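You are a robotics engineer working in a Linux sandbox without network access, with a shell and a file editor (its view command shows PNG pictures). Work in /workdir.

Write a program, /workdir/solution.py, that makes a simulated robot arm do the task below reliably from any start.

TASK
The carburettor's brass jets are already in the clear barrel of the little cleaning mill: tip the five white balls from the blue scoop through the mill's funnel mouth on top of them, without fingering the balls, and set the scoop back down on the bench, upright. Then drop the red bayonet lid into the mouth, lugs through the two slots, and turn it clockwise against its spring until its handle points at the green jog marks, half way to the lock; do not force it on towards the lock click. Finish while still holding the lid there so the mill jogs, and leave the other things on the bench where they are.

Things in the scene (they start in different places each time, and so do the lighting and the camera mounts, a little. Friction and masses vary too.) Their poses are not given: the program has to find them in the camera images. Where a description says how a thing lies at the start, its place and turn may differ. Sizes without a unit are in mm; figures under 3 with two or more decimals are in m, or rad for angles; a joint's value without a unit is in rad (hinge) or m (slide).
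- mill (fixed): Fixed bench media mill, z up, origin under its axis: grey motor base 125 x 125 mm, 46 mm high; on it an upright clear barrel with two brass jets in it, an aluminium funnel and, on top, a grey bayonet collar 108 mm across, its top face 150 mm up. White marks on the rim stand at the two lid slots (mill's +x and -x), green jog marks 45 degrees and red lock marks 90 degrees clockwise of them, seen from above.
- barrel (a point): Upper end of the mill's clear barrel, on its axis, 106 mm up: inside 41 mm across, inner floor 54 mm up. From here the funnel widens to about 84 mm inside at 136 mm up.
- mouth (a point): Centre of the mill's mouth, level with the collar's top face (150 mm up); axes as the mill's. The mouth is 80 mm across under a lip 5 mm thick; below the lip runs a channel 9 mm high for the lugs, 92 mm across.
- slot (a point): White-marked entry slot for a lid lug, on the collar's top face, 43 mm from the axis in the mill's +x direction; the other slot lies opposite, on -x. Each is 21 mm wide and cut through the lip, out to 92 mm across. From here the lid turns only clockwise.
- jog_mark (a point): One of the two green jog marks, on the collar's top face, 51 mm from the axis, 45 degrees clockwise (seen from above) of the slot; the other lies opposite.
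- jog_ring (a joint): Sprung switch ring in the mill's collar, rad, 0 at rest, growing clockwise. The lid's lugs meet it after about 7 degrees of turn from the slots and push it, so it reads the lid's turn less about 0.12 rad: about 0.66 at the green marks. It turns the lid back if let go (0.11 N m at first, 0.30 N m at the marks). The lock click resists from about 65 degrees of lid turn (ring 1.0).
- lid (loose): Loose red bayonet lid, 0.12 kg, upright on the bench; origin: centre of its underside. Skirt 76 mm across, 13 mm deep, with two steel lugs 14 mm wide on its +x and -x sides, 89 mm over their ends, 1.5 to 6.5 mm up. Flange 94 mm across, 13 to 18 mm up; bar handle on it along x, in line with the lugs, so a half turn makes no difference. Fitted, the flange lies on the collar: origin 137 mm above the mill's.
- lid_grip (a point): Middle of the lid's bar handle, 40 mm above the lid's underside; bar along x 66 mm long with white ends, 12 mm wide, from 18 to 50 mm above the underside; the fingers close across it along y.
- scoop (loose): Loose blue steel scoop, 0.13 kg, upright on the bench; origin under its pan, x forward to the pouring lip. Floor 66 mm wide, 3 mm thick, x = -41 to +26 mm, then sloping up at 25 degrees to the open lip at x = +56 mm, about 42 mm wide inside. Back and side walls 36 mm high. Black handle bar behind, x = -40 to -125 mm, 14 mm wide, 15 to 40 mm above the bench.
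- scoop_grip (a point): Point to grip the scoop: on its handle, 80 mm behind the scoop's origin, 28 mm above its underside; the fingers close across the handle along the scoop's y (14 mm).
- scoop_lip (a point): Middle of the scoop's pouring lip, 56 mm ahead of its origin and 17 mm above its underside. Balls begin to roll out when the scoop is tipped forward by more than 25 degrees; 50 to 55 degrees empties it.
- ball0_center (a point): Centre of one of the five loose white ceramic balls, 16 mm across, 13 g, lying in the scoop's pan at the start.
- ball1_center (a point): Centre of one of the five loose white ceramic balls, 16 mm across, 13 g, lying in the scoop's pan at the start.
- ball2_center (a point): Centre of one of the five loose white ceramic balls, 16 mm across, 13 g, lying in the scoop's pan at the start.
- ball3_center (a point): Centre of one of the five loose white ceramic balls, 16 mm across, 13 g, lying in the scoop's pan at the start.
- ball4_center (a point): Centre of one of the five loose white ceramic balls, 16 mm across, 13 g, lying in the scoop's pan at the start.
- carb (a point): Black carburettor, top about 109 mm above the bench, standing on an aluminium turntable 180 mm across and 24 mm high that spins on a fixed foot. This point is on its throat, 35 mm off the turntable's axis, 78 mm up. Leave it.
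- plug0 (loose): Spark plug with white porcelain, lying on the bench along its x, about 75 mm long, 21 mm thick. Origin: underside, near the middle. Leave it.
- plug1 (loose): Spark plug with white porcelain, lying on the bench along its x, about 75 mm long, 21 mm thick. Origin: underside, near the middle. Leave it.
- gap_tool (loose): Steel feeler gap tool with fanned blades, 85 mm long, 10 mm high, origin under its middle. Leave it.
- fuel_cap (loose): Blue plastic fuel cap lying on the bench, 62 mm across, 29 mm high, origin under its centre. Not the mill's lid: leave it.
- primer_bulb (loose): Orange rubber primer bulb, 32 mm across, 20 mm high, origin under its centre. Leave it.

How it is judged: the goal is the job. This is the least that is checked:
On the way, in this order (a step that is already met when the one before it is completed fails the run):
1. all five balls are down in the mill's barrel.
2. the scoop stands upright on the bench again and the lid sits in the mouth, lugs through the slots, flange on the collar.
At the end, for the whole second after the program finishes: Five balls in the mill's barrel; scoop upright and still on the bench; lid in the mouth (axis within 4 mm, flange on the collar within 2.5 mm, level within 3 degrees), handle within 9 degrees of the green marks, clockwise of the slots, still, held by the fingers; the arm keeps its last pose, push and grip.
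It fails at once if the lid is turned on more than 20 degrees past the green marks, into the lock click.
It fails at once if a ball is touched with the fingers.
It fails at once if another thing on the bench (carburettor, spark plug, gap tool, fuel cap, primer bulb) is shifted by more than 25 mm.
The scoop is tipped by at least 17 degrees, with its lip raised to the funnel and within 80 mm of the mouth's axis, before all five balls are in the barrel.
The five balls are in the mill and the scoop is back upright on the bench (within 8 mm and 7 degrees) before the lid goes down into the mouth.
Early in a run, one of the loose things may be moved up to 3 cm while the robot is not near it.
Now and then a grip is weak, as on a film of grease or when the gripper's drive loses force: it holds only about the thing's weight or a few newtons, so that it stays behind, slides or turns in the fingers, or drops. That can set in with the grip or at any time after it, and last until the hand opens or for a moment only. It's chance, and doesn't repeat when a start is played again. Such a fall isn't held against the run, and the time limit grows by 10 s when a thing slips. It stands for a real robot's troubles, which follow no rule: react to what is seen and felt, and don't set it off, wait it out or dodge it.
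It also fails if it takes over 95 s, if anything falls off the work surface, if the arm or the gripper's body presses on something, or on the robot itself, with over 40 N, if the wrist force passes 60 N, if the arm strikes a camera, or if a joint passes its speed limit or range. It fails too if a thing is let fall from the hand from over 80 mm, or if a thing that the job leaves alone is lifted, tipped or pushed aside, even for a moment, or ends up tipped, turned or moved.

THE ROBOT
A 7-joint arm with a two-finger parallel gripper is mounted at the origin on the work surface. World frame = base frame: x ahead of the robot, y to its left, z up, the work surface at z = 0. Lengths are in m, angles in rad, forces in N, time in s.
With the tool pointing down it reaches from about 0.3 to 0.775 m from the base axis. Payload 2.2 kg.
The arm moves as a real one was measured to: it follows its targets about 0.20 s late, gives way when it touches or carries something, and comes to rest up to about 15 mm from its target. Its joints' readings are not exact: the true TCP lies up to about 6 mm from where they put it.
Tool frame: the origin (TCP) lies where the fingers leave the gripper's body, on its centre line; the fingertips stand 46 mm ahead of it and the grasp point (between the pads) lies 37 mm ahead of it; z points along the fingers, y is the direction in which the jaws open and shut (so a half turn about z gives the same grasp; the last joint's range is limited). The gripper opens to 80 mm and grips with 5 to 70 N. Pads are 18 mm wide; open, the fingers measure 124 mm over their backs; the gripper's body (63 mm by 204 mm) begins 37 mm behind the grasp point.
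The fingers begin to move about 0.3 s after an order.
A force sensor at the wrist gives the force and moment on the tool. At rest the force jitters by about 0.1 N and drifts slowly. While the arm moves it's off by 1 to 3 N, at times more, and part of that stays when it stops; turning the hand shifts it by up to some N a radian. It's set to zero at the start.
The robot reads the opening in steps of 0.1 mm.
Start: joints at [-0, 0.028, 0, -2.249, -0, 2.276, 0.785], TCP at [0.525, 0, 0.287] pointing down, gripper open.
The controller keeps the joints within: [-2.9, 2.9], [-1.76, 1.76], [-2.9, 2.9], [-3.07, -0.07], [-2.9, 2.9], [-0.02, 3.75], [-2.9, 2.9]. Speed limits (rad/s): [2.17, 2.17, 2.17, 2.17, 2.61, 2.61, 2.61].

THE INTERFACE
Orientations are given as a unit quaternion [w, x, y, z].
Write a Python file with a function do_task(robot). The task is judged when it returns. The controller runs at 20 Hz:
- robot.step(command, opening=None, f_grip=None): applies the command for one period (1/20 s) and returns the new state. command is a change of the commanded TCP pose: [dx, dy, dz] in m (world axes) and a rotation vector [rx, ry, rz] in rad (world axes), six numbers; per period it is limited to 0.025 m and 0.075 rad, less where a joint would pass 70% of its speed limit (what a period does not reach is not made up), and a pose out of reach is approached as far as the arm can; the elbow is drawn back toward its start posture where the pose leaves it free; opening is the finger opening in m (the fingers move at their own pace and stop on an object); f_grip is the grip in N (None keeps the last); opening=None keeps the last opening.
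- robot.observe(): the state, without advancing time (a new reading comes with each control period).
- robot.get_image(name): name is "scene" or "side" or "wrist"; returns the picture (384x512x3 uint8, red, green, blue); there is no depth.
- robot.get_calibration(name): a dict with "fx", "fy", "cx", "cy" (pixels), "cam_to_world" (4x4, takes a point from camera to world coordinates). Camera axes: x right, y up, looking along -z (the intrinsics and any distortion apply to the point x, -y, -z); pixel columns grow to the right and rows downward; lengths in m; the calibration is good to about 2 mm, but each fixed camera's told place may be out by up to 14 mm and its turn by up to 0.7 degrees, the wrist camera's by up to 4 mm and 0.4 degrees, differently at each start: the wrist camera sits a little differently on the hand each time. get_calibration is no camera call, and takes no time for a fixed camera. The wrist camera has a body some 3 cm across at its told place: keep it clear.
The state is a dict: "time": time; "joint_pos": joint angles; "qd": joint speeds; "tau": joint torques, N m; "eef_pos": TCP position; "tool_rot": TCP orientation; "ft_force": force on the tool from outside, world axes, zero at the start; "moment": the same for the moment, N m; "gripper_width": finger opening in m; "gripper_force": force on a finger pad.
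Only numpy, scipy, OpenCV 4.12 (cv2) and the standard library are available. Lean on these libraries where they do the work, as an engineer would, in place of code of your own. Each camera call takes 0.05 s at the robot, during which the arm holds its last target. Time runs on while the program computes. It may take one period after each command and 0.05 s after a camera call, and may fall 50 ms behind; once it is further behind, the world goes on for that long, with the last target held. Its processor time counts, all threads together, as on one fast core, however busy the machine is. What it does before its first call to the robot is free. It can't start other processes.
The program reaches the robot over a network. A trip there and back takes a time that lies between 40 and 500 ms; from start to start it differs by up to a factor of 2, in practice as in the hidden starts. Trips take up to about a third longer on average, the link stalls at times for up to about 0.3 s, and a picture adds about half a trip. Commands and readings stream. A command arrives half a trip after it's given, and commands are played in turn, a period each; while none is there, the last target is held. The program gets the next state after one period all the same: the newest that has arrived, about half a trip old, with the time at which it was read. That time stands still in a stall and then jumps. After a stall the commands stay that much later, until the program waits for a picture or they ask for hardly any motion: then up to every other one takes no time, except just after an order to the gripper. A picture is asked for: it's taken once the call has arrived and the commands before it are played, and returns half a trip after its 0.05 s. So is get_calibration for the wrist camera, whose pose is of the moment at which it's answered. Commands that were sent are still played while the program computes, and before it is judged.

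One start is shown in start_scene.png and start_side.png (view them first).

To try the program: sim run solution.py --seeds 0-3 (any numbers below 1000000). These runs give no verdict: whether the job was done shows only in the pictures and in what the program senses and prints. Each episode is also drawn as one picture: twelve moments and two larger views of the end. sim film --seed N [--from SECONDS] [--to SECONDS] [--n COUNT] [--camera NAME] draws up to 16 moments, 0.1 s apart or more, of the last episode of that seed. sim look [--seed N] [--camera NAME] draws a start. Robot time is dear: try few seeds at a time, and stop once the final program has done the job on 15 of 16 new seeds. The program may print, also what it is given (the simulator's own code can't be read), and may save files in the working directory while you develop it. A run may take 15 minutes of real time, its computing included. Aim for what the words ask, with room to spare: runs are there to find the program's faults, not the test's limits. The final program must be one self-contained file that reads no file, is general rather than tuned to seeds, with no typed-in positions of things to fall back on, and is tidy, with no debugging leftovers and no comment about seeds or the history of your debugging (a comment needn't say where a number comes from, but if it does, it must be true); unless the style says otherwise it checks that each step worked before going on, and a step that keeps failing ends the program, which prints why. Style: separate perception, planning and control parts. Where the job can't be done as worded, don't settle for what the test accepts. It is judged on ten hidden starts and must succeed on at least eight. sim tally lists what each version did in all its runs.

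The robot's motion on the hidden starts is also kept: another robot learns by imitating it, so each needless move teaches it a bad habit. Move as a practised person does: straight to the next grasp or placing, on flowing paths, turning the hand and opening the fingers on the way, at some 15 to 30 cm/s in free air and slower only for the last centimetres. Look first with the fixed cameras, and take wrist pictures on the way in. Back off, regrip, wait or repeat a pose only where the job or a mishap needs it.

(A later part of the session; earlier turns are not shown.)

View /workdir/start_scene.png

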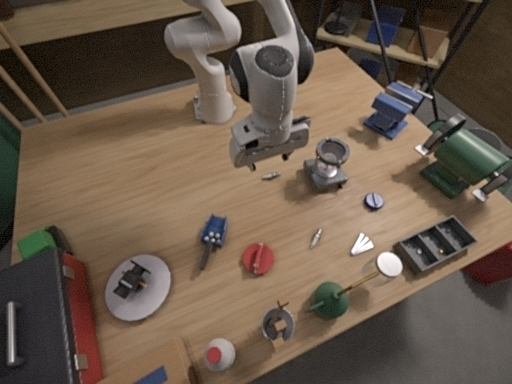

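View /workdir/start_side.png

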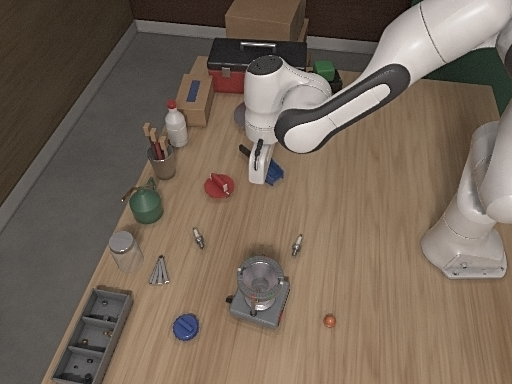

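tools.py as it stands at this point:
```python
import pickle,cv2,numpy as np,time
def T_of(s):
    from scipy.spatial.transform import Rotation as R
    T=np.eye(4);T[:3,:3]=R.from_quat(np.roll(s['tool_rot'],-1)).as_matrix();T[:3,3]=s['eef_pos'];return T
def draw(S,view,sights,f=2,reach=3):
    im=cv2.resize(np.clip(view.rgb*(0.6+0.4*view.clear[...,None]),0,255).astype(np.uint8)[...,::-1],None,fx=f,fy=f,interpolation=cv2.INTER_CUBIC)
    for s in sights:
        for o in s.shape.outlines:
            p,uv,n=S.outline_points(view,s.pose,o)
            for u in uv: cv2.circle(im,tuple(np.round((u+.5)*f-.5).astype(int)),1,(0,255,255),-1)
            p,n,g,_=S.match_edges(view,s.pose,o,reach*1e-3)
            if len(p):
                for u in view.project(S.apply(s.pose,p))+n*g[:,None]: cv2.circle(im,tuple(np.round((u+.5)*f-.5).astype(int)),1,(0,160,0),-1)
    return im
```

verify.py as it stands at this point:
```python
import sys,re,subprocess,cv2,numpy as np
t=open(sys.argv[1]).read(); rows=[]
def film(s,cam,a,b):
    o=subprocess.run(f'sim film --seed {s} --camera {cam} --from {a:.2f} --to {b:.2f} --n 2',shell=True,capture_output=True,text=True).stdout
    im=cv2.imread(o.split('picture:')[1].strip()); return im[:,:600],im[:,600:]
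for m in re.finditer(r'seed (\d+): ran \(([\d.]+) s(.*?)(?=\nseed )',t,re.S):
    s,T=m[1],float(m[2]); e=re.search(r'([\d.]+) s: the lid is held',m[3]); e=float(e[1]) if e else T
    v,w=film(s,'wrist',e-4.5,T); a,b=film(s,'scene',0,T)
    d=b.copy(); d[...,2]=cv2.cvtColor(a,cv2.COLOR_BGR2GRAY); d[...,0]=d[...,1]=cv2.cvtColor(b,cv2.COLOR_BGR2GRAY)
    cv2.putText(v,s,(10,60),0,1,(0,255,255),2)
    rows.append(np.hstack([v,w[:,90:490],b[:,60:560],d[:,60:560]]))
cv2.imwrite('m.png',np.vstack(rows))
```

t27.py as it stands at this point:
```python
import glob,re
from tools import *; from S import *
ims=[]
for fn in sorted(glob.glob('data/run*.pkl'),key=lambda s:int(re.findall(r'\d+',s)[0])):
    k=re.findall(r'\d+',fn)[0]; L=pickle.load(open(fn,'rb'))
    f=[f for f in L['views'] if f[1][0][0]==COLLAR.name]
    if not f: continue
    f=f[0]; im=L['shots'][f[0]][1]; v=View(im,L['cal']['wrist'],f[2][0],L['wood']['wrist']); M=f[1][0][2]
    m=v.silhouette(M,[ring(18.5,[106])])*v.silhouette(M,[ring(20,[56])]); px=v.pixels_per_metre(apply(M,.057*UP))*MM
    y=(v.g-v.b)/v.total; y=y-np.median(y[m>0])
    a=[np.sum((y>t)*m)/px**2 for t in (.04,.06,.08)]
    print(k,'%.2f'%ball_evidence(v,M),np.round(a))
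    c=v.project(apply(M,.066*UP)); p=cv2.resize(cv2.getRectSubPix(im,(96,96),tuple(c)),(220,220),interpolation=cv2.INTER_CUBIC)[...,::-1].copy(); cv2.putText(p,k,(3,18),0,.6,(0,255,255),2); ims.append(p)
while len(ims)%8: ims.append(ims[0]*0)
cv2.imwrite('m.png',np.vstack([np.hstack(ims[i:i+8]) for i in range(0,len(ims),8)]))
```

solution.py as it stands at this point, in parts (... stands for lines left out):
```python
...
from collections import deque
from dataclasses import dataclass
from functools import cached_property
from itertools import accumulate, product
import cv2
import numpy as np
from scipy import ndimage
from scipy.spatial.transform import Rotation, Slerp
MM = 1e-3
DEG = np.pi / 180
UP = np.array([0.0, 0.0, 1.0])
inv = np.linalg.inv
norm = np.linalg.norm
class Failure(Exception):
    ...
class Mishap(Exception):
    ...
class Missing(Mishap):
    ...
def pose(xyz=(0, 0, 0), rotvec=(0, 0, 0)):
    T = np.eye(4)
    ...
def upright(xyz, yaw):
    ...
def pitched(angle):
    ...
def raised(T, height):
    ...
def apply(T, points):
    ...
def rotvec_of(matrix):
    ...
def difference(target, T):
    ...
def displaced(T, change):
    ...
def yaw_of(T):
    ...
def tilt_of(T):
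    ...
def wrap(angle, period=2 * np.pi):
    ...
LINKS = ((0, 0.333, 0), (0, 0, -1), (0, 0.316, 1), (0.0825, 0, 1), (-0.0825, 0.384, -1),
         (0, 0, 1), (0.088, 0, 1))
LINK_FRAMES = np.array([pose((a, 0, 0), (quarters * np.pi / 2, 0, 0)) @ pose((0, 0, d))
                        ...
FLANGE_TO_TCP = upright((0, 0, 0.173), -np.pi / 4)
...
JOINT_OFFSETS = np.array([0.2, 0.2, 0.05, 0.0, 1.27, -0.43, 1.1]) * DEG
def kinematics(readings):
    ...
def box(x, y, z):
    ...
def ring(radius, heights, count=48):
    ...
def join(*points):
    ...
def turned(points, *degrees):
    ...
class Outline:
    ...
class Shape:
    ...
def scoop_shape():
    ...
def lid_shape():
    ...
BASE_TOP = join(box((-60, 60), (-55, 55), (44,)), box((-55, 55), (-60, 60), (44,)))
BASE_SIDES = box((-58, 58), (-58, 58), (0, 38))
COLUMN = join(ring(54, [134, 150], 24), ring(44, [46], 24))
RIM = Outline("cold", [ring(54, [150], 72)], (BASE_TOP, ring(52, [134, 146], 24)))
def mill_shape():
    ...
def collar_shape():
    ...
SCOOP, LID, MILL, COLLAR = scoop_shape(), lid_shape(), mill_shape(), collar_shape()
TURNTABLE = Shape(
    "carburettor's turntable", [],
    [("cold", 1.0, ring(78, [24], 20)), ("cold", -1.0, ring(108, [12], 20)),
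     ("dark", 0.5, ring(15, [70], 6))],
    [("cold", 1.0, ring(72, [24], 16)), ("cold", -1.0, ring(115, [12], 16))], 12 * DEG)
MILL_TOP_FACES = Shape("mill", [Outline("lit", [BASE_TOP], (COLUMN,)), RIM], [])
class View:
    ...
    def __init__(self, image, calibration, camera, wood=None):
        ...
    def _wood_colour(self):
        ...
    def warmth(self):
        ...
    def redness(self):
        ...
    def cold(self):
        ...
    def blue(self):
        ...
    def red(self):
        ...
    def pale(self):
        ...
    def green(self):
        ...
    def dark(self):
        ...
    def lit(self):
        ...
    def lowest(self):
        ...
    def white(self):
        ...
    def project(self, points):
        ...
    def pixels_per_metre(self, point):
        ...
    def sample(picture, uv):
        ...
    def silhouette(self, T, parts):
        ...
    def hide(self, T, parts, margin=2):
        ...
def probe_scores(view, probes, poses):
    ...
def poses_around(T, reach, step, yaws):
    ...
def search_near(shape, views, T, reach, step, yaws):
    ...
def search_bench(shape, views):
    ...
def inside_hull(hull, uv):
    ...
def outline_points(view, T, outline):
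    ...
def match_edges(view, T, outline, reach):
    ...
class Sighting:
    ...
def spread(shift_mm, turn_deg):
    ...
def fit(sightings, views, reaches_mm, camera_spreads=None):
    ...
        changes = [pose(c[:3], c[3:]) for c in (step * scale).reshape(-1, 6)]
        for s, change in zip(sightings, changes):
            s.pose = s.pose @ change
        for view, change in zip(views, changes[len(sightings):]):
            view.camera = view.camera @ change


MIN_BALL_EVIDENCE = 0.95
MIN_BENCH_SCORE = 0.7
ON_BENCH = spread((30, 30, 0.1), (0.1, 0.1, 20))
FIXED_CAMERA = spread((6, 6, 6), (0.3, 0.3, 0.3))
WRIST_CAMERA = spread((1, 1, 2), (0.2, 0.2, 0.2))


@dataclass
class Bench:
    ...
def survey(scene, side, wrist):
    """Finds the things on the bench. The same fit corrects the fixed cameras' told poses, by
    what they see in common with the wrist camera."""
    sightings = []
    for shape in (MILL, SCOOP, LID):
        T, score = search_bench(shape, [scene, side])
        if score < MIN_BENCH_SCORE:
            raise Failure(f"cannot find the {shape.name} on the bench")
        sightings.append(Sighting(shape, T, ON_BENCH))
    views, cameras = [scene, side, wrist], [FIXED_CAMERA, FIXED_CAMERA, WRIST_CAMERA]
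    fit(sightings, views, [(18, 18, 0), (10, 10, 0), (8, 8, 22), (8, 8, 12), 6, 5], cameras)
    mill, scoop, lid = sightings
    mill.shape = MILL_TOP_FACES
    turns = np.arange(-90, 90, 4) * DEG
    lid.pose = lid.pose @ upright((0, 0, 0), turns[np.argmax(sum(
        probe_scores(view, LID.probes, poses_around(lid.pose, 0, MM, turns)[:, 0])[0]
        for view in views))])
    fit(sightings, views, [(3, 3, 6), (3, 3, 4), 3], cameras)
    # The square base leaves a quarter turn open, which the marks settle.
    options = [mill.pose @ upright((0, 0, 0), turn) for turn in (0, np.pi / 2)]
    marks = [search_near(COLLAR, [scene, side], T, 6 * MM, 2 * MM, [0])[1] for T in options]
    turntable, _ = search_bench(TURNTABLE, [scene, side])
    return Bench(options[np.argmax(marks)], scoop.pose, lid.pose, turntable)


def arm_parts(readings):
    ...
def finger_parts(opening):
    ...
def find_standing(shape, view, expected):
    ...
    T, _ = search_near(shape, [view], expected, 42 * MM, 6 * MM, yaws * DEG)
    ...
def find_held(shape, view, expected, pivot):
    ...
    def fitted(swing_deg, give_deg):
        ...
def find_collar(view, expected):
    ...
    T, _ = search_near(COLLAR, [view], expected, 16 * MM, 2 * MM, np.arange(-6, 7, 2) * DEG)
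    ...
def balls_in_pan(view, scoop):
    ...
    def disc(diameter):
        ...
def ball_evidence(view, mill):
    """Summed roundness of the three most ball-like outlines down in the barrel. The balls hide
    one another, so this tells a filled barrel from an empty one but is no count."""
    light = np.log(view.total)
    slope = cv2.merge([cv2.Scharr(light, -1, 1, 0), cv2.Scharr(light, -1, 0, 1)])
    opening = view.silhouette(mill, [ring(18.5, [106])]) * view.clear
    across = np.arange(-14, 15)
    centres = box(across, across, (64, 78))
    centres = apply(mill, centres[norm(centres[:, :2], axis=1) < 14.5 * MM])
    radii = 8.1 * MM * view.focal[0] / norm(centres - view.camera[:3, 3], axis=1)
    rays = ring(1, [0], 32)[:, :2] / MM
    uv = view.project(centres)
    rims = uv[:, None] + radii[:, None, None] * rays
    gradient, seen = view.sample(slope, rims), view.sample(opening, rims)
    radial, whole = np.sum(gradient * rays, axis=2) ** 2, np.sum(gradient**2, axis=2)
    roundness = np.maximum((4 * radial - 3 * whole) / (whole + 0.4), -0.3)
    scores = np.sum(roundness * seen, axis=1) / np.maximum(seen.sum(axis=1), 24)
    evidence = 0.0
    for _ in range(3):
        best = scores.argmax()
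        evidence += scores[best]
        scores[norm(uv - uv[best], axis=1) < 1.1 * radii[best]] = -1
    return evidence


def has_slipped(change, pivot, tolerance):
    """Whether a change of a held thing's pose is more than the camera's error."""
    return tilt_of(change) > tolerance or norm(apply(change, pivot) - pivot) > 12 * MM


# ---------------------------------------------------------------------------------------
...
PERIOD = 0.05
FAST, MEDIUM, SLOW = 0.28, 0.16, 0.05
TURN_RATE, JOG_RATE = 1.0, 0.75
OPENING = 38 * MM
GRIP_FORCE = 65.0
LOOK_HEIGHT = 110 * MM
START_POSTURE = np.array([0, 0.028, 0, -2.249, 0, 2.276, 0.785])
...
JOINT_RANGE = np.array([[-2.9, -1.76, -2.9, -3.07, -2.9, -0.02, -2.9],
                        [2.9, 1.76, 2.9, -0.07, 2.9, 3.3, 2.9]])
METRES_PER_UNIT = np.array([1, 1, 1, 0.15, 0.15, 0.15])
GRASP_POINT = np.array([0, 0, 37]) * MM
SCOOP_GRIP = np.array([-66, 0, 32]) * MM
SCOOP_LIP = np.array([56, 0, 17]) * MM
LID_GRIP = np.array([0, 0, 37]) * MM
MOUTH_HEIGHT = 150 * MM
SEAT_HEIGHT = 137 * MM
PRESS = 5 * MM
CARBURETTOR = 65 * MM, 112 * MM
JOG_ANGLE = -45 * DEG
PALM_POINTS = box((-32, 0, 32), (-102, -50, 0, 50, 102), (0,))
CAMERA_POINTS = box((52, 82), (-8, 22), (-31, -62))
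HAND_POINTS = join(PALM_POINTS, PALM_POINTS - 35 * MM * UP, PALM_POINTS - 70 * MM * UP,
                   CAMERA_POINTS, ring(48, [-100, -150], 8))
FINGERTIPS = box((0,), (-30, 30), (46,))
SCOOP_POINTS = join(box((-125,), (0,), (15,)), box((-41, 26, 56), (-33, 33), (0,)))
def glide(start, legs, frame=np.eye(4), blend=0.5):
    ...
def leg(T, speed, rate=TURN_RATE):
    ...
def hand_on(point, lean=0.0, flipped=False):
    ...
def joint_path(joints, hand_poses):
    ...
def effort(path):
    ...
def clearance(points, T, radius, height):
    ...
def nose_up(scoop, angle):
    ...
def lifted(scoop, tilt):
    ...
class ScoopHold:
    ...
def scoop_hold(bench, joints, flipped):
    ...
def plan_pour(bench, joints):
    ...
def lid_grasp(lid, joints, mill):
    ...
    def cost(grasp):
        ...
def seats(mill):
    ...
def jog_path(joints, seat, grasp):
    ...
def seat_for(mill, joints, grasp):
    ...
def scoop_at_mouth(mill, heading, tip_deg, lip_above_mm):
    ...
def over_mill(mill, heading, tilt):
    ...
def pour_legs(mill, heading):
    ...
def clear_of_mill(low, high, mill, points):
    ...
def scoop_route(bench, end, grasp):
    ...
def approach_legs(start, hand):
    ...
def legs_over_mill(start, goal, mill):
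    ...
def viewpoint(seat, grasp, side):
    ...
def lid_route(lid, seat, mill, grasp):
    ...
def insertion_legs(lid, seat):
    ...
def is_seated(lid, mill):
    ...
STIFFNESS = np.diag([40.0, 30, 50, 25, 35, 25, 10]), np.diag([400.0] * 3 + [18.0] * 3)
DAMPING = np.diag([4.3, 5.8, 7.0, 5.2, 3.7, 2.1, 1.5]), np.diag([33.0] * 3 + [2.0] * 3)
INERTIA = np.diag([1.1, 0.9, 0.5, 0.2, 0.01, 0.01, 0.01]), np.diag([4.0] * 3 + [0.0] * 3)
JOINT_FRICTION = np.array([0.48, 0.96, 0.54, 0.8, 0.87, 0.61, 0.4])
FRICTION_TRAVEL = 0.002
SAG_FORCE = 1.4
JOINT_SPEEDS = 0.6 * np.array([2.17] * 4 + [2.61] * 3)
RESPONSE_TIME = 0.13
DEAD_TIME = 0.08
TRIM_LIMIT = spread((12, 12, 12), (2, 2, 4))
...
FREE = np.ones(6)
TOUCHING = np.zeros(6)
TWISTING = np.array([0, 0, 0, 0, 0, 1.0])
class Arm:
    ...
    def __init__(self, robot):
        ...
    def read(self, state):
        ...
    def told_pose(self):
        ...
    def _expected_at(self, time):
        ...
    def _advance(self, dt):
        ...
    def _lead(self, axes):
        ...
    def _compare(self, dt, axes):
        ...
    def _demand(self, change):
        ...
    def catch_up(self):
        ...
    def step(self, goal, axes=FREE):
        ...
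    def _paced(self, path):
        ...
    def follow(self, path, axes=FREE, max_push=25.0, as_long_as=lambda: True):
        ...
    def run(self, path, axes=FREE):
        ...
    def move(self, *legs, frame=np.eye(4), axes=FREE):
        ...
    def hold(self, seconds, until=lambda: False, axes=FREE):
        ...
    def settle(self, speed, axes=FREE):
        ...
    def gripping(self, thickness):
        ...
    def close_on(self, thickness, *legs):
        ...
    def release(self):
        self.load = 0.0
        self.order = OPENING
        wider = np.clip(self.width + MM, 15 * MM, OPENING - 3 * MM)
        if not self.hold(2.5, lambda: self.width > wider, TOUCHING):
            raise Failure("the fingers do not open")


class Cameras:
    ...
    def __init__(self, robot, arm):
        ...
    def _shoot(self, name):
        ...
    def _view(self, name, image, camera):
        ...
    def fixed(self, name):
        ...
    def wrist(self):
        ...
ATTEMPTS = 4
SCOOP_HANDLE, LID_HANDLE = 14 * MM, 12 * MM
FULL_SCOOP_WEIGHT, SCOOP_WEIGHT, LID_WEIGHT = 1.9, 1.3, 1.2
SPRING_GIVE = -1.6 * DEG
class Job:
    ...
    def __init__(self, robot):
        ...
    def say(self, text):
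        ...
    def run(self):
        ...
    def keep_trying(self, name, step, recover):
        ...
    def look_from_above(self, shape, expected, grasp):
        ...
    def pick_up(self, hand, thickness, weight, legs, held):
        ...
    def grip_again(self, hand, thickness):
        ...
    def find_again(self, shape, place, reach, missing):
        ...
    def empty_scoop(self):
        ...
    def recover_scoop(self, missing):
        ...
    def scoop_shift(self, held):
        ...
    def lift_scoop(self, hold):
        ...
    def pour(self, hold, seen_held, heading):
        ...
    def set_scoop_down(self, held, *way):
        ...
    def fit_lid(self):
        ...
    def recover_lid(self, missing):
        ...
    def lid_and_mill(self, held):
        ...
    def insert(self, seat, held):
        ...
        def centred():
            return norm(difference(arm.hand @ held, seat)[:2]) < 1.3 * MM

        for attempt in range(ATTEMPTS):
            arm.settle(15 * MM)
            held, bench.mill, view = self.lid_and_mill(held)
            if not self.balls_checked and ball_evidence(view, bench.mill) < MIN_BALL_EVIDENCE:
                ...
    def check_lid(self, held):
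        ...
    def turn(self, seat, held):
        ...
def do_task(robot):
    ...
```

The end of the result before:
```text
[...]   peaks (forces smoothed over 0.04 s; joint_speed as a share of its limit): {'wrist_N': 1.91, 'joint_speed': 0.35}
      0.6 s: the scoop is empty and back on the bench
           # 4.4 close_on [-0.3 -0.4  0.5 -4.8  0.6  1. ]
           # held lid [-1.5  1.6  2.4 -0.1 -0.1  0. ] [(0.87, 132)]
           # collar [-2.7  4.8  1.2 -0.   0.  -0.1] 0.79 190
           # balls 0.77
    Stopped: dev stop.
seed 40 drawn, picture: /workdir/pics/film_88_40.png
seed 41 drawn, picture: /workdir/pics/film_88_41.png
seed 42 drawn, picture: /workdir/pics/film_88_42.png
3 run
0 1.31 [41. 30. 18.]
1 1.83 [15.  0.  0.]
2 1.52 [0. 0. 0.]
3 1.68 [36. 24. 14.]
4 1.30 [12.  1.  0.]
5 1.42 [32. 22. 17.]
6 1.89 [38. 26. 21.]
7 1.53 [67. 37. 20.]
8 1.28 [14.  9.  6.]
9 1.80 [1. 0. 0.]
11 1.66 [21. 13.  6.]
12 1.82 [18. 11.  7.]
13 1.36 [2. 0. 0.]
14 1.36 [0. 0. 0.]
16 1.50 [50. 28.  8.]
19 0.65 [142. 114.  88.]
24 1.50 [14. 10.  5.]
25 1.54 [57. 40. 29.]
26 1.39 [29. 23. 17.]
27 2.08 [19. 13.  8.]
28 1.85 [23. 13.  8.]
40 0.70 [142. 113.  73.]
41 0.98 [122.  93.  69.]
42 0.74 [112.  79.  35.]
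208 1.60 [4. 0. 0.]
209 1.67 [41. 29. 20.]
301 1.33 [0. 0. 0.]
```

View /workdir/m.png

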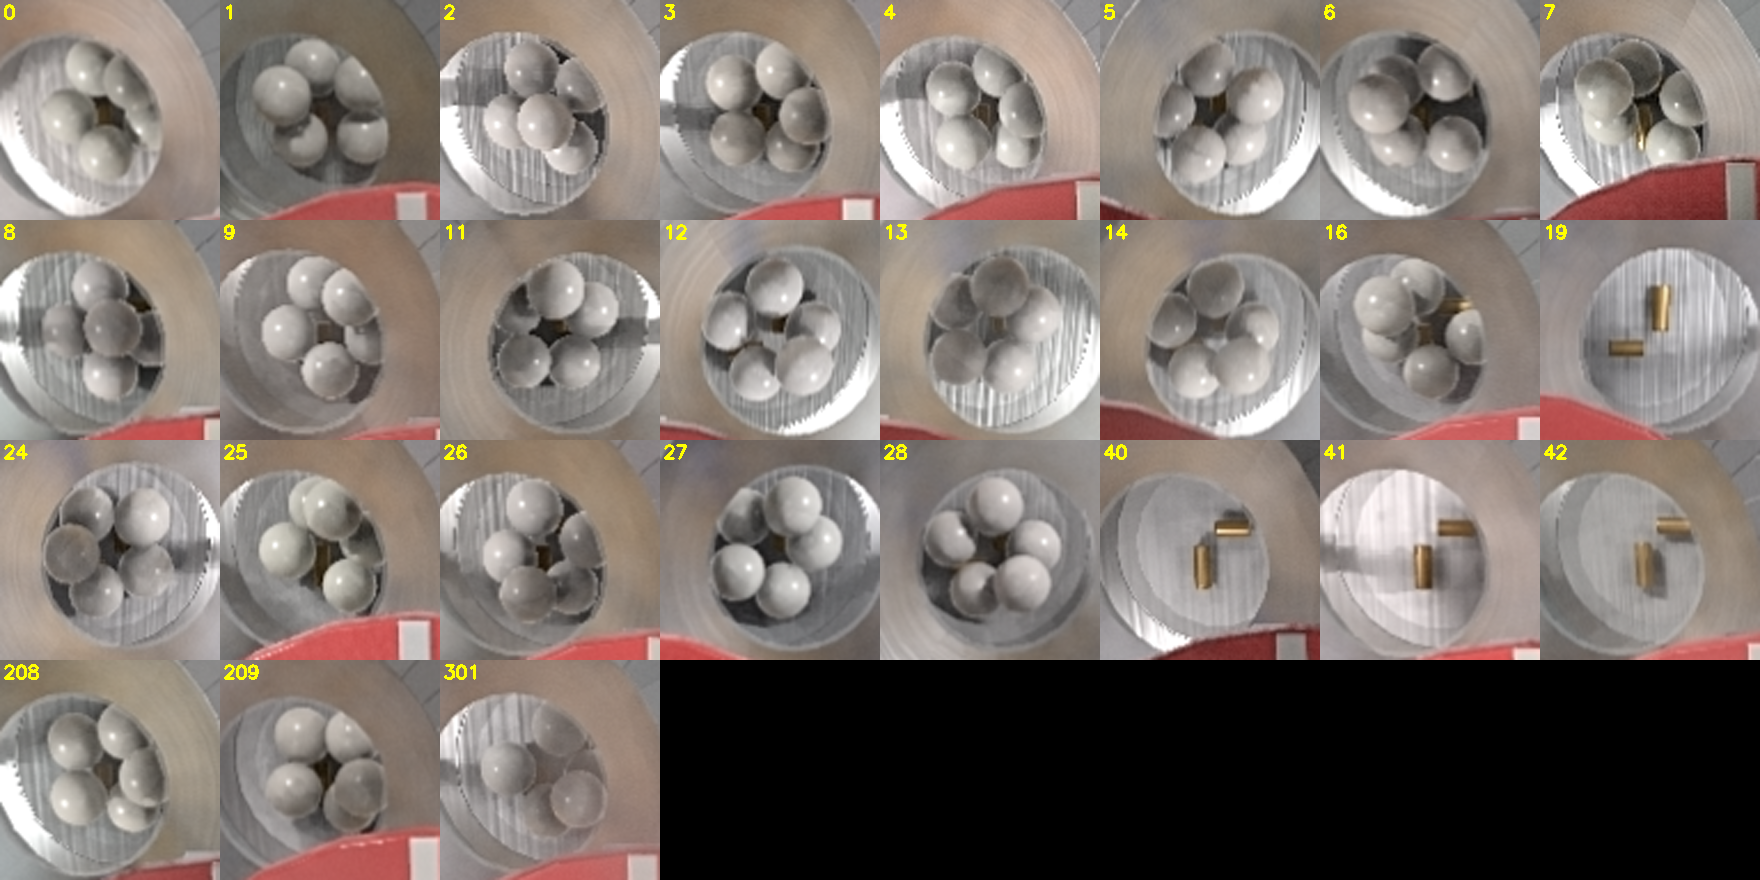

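```bash
cd /workdir && python3 - <<'P'
s=open('part1.py').read()
s=s.replace('MIN_BALL_EVIDENCE = 0.95\n','')
s=s.replace('''    """Summed roundness of the three most ball-like outlines down in the barrel. The balls hide
    one another, so this tells a filled barrel from an empty one but is no count."""''','''    """Summed roundness of the three most ball-like outlines down in the barrel."""''')
s=s.replace('''def has_slipped(''','''def barrel_is_empty(view, mill):
    """Whether the brass jets lie bare and no balls show. The balls hide one another, and are
    faint in flat light, so they are not counted."""
    floor = view.silhouette(mill, [ring(18.5, [106])]) & view.silhouette(mill, [ring(20, [56])])
    yellow = ((view.g - view.b) / view.total)[floor > 0]
    scale = view.pixels_per_metre(apply(mill, 57 * MM * UP))
    brass_area = np.sum(yellow > np.median(yellow) + 0.06) / scale**2
    return brass_area > 60 * MM**2 and ball_evidence(view, mill) < 1.15


def has_slipped(''')
open('part1.py','w').write(s)
s=open('part4.py').read()
s=s.replace('ball_evidence(view, bench.mill) < MIN_BALL_EVIDENCE','barrel_is_empty(view, bench.mill)')
open('part4.py','w').write(s)
P
cat part[0-4].py > S.py; cp S.py solution.py; grep -n MIN_BALL solution.py; sed -i "s/print(k,'%.2f'%ball_evidence(v,M),np.round(a))/print(k,barrel_is_empty(v,M),end='; ')/" t27.py; python3 t27.py; echo; grep -n "raise Failure" solution.py
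```

```text
0 False; 1 False; 2 False; 3 False; 4 False; 5 False; 6 False; 7 False; 8 False; 9 False; 11 False; 12 False; 13 False; 14 False; 16 False; 19 True; 24 False; 25 False; 26 False; 27 False; 28 False; 40 True; 41 True; 42 True; 208 False; 209 False; 301 False; 
510:            raise Failure(f"cannot find the {shape.name} on the bench")
1090:            raise Failure("the fingers do not open")
1171:                    raise Failure(f"gave up {name}: {mishap}") from None
1201:        raise Failure("the grip stays weak")
1220:            raise Failure(f"the {shape.name} is lost, or no longer stands upright on the bench")
1238:            raise Failure("the balls were spilt, and the fingers may not pick them up")
1279:            raise Failure("the scoop swung down in the fingers and spilt the balls")
1330:            raise Failure("cannot make out the lid in the fingers")
1334:            raise Failure("cannot make out the marks on the mill's collar")
1348:                raise Failure("the balls are not in the barrel")
1362:        raise Failure("the lid will not go into the mouth")
1392:        raise Failure("the lid will not stay at the green marks")
```

```bash
cd /workdir && cat > t28.py <<'P'
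import glob,re
from tools import *; from S import *
R=[]
for fn in sorted(glob.glob('data/run*.pkl')):
    L=pickle.load(open(fn,'rb'))
    V=[View(L['shots'][i][1],L['cal'][n],L['cal'][n]['cam_to_world']) for i,n in enumerate(['scene','side'])]; q=L['shots'][2][2]['joint_pos']; [v.hide(np.eye(4),arm_parts(q),3) for v in V]
    R.append([search_bench(s,V)[1] for s in (MILL,SCOOP,LID)])
print(len(R),np.min(R,0),np.median(R,0))
P
python3 t28.py; md5sum solution.py; sim run solution.py --seeds 400-403 | tee final7.log && python3 verify.py final7.log
```

View /workdir/m.png

```text
31 [1.24336406 1.24567557 1.04804319] [1.39934099 1.68096078 1.13989136]
677e458d4fc8d4f82eb00428fdc92be6  solution.py
seed 400: ran (31.37 s, 0.38 s of it while the program computed)
  peaks (forces smoothed over 0.04 s; joint_speed as a share of its limit): {'wrist_N': 8.08, 'joint_speed': 0.49}
  printed:
     18.4 s: the scoop is empty and back on the bench
     30.0 s: the lid is held at the green marks
seed 401: ran (30.69 s, 0.53 s of it while the program computed)
  peaks (forces smoothed over 0.04 s; joint_speed as a share of its limit): {'wrist_N': 8.52, 'joint_speed': 0.51}
  printed:
     17.7 s: the scoop is empty and back on the bench
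     29.3 s: the lid is held at the green marks
seed 402: ran (32.18 s, 0.5 s of it while the program computed)
  peaks (forces smoothed over 0.04 s; joint_speed as a share of its limit): {'wrist_N': 10.31, 'joint_speed': 0.39}
  printed:
     18.0 s: the scoop is empty and back on the bench
     30.8 s: the lid is held at the green marks
seed 403: ran (31.42 s, 0.42 s of it while the program computed)
  peaks (forces smoothed over 0.04 s; joint_speed as a share of its limit): {'wrist_N': 7.55, 'joint_speed': 0.52}
  printed:
     18.1 s: the scoop is empty and back on the bench
     30.1 s: the lid is held at the green marks
seed 400 drawn, picture: /workdir/pics/film_92_400.png
seed 401 drawn, picture: /workdir/pics/film_92_401.png
seed 402 drawn, picture: /workdir/pics/film_92_402.png
seed 403 drawn, picture: /workdir/pics/film_92_403.png
4 run
```

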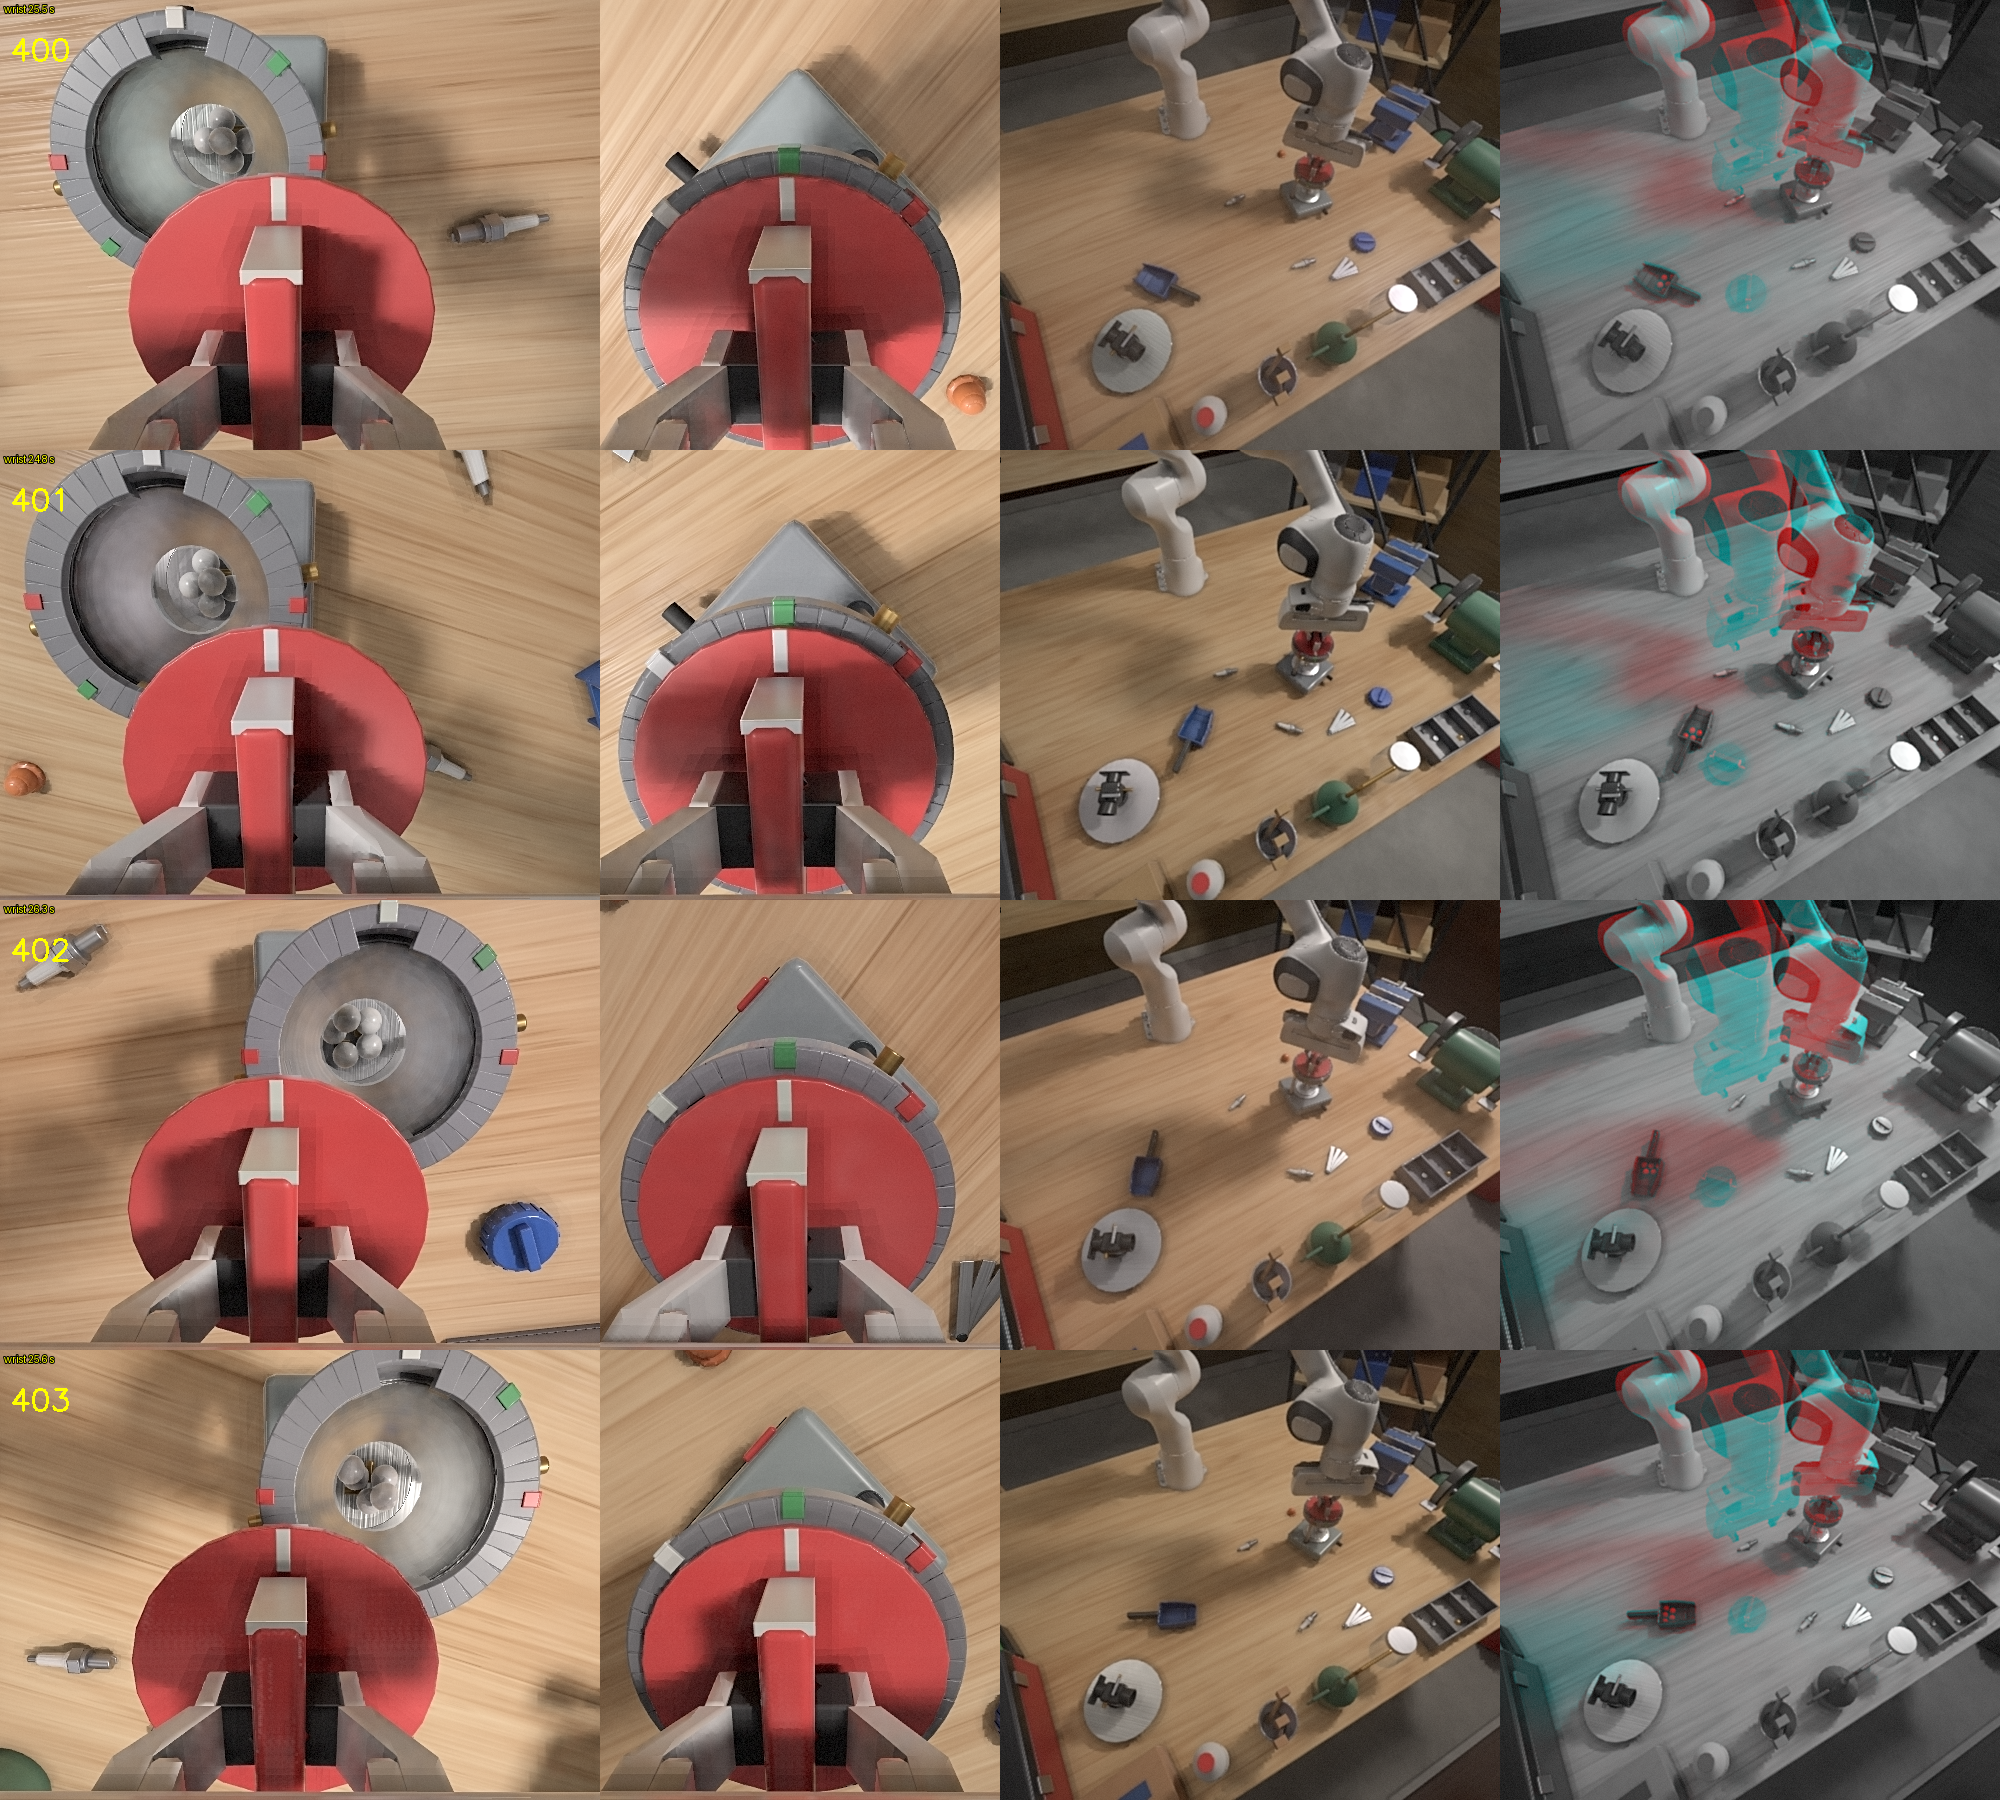

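```bash
cd /workdir && sim run solution.py --seeds 404-407 | tee final8.log && python3 verify.py final8.log
```

View /workdir/m.png

```text
seed 404: ran (31.61 s, 0.33 s of it while the program computed)
  peaks (forces smoothed over 0.04 s; joint_speed as a share of its limit): {'wrist_N': 10.93, 'joint_speed': 0.47}
  printed:
     18.3 s: the scoop is empty and back on the bench
     30.2 s: the lid is held at the green marks
seed 405: ran (34.33 s, 0.4 s of it while the program computed)
  peaks (forces smoothed over 0.04 s; joint_speed as a share of its limit): {'wrist_N': 7.51, 'joint_speed': 0.52}
  printed:
      6.5 s: the grip is weak; gripping again
     20.5 s: the scoop is empty and back on the bench
     33.0 s: the lid is held at the green marks
seed 406: ran (30.67 s, 0.45 s of it while the program computed)
  peaks (forces smoothed over 0.04 s; joint_speed as a share of its limit): {'wrist_N': 9.42, 'joint_speed': 0.46}
  printed:
      9.3 s: the scoop has shifted in the fingers; pouring with it as it now lies
     17.4 s: the scoop is empty and back on the bench
     29.3 s: the lid is held at the green marks
seed 407: ran (29.26 s, 0.37 s of it while the program computed)
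  peaks (forces smoothed over 0.04 s; joint_speed as a share of its limit): {'wrist_N': 8.32, 'joint_speed': 0.51}
  printed:
     17.2 s: the scoop is empty and back on the bench
     27.9 s: the lid is held at the green marks
seed 404 drawn, picture: /workdir/pics/film_96_404.png
seed 405 drawn, picture: /workdir/pics/film_96_405.png
seed 406 drawn, picture: /workdir/pics/film_96_406.png
seed 407 drawn, picture: /workdir/pics/film_96_407.png
4 run
```

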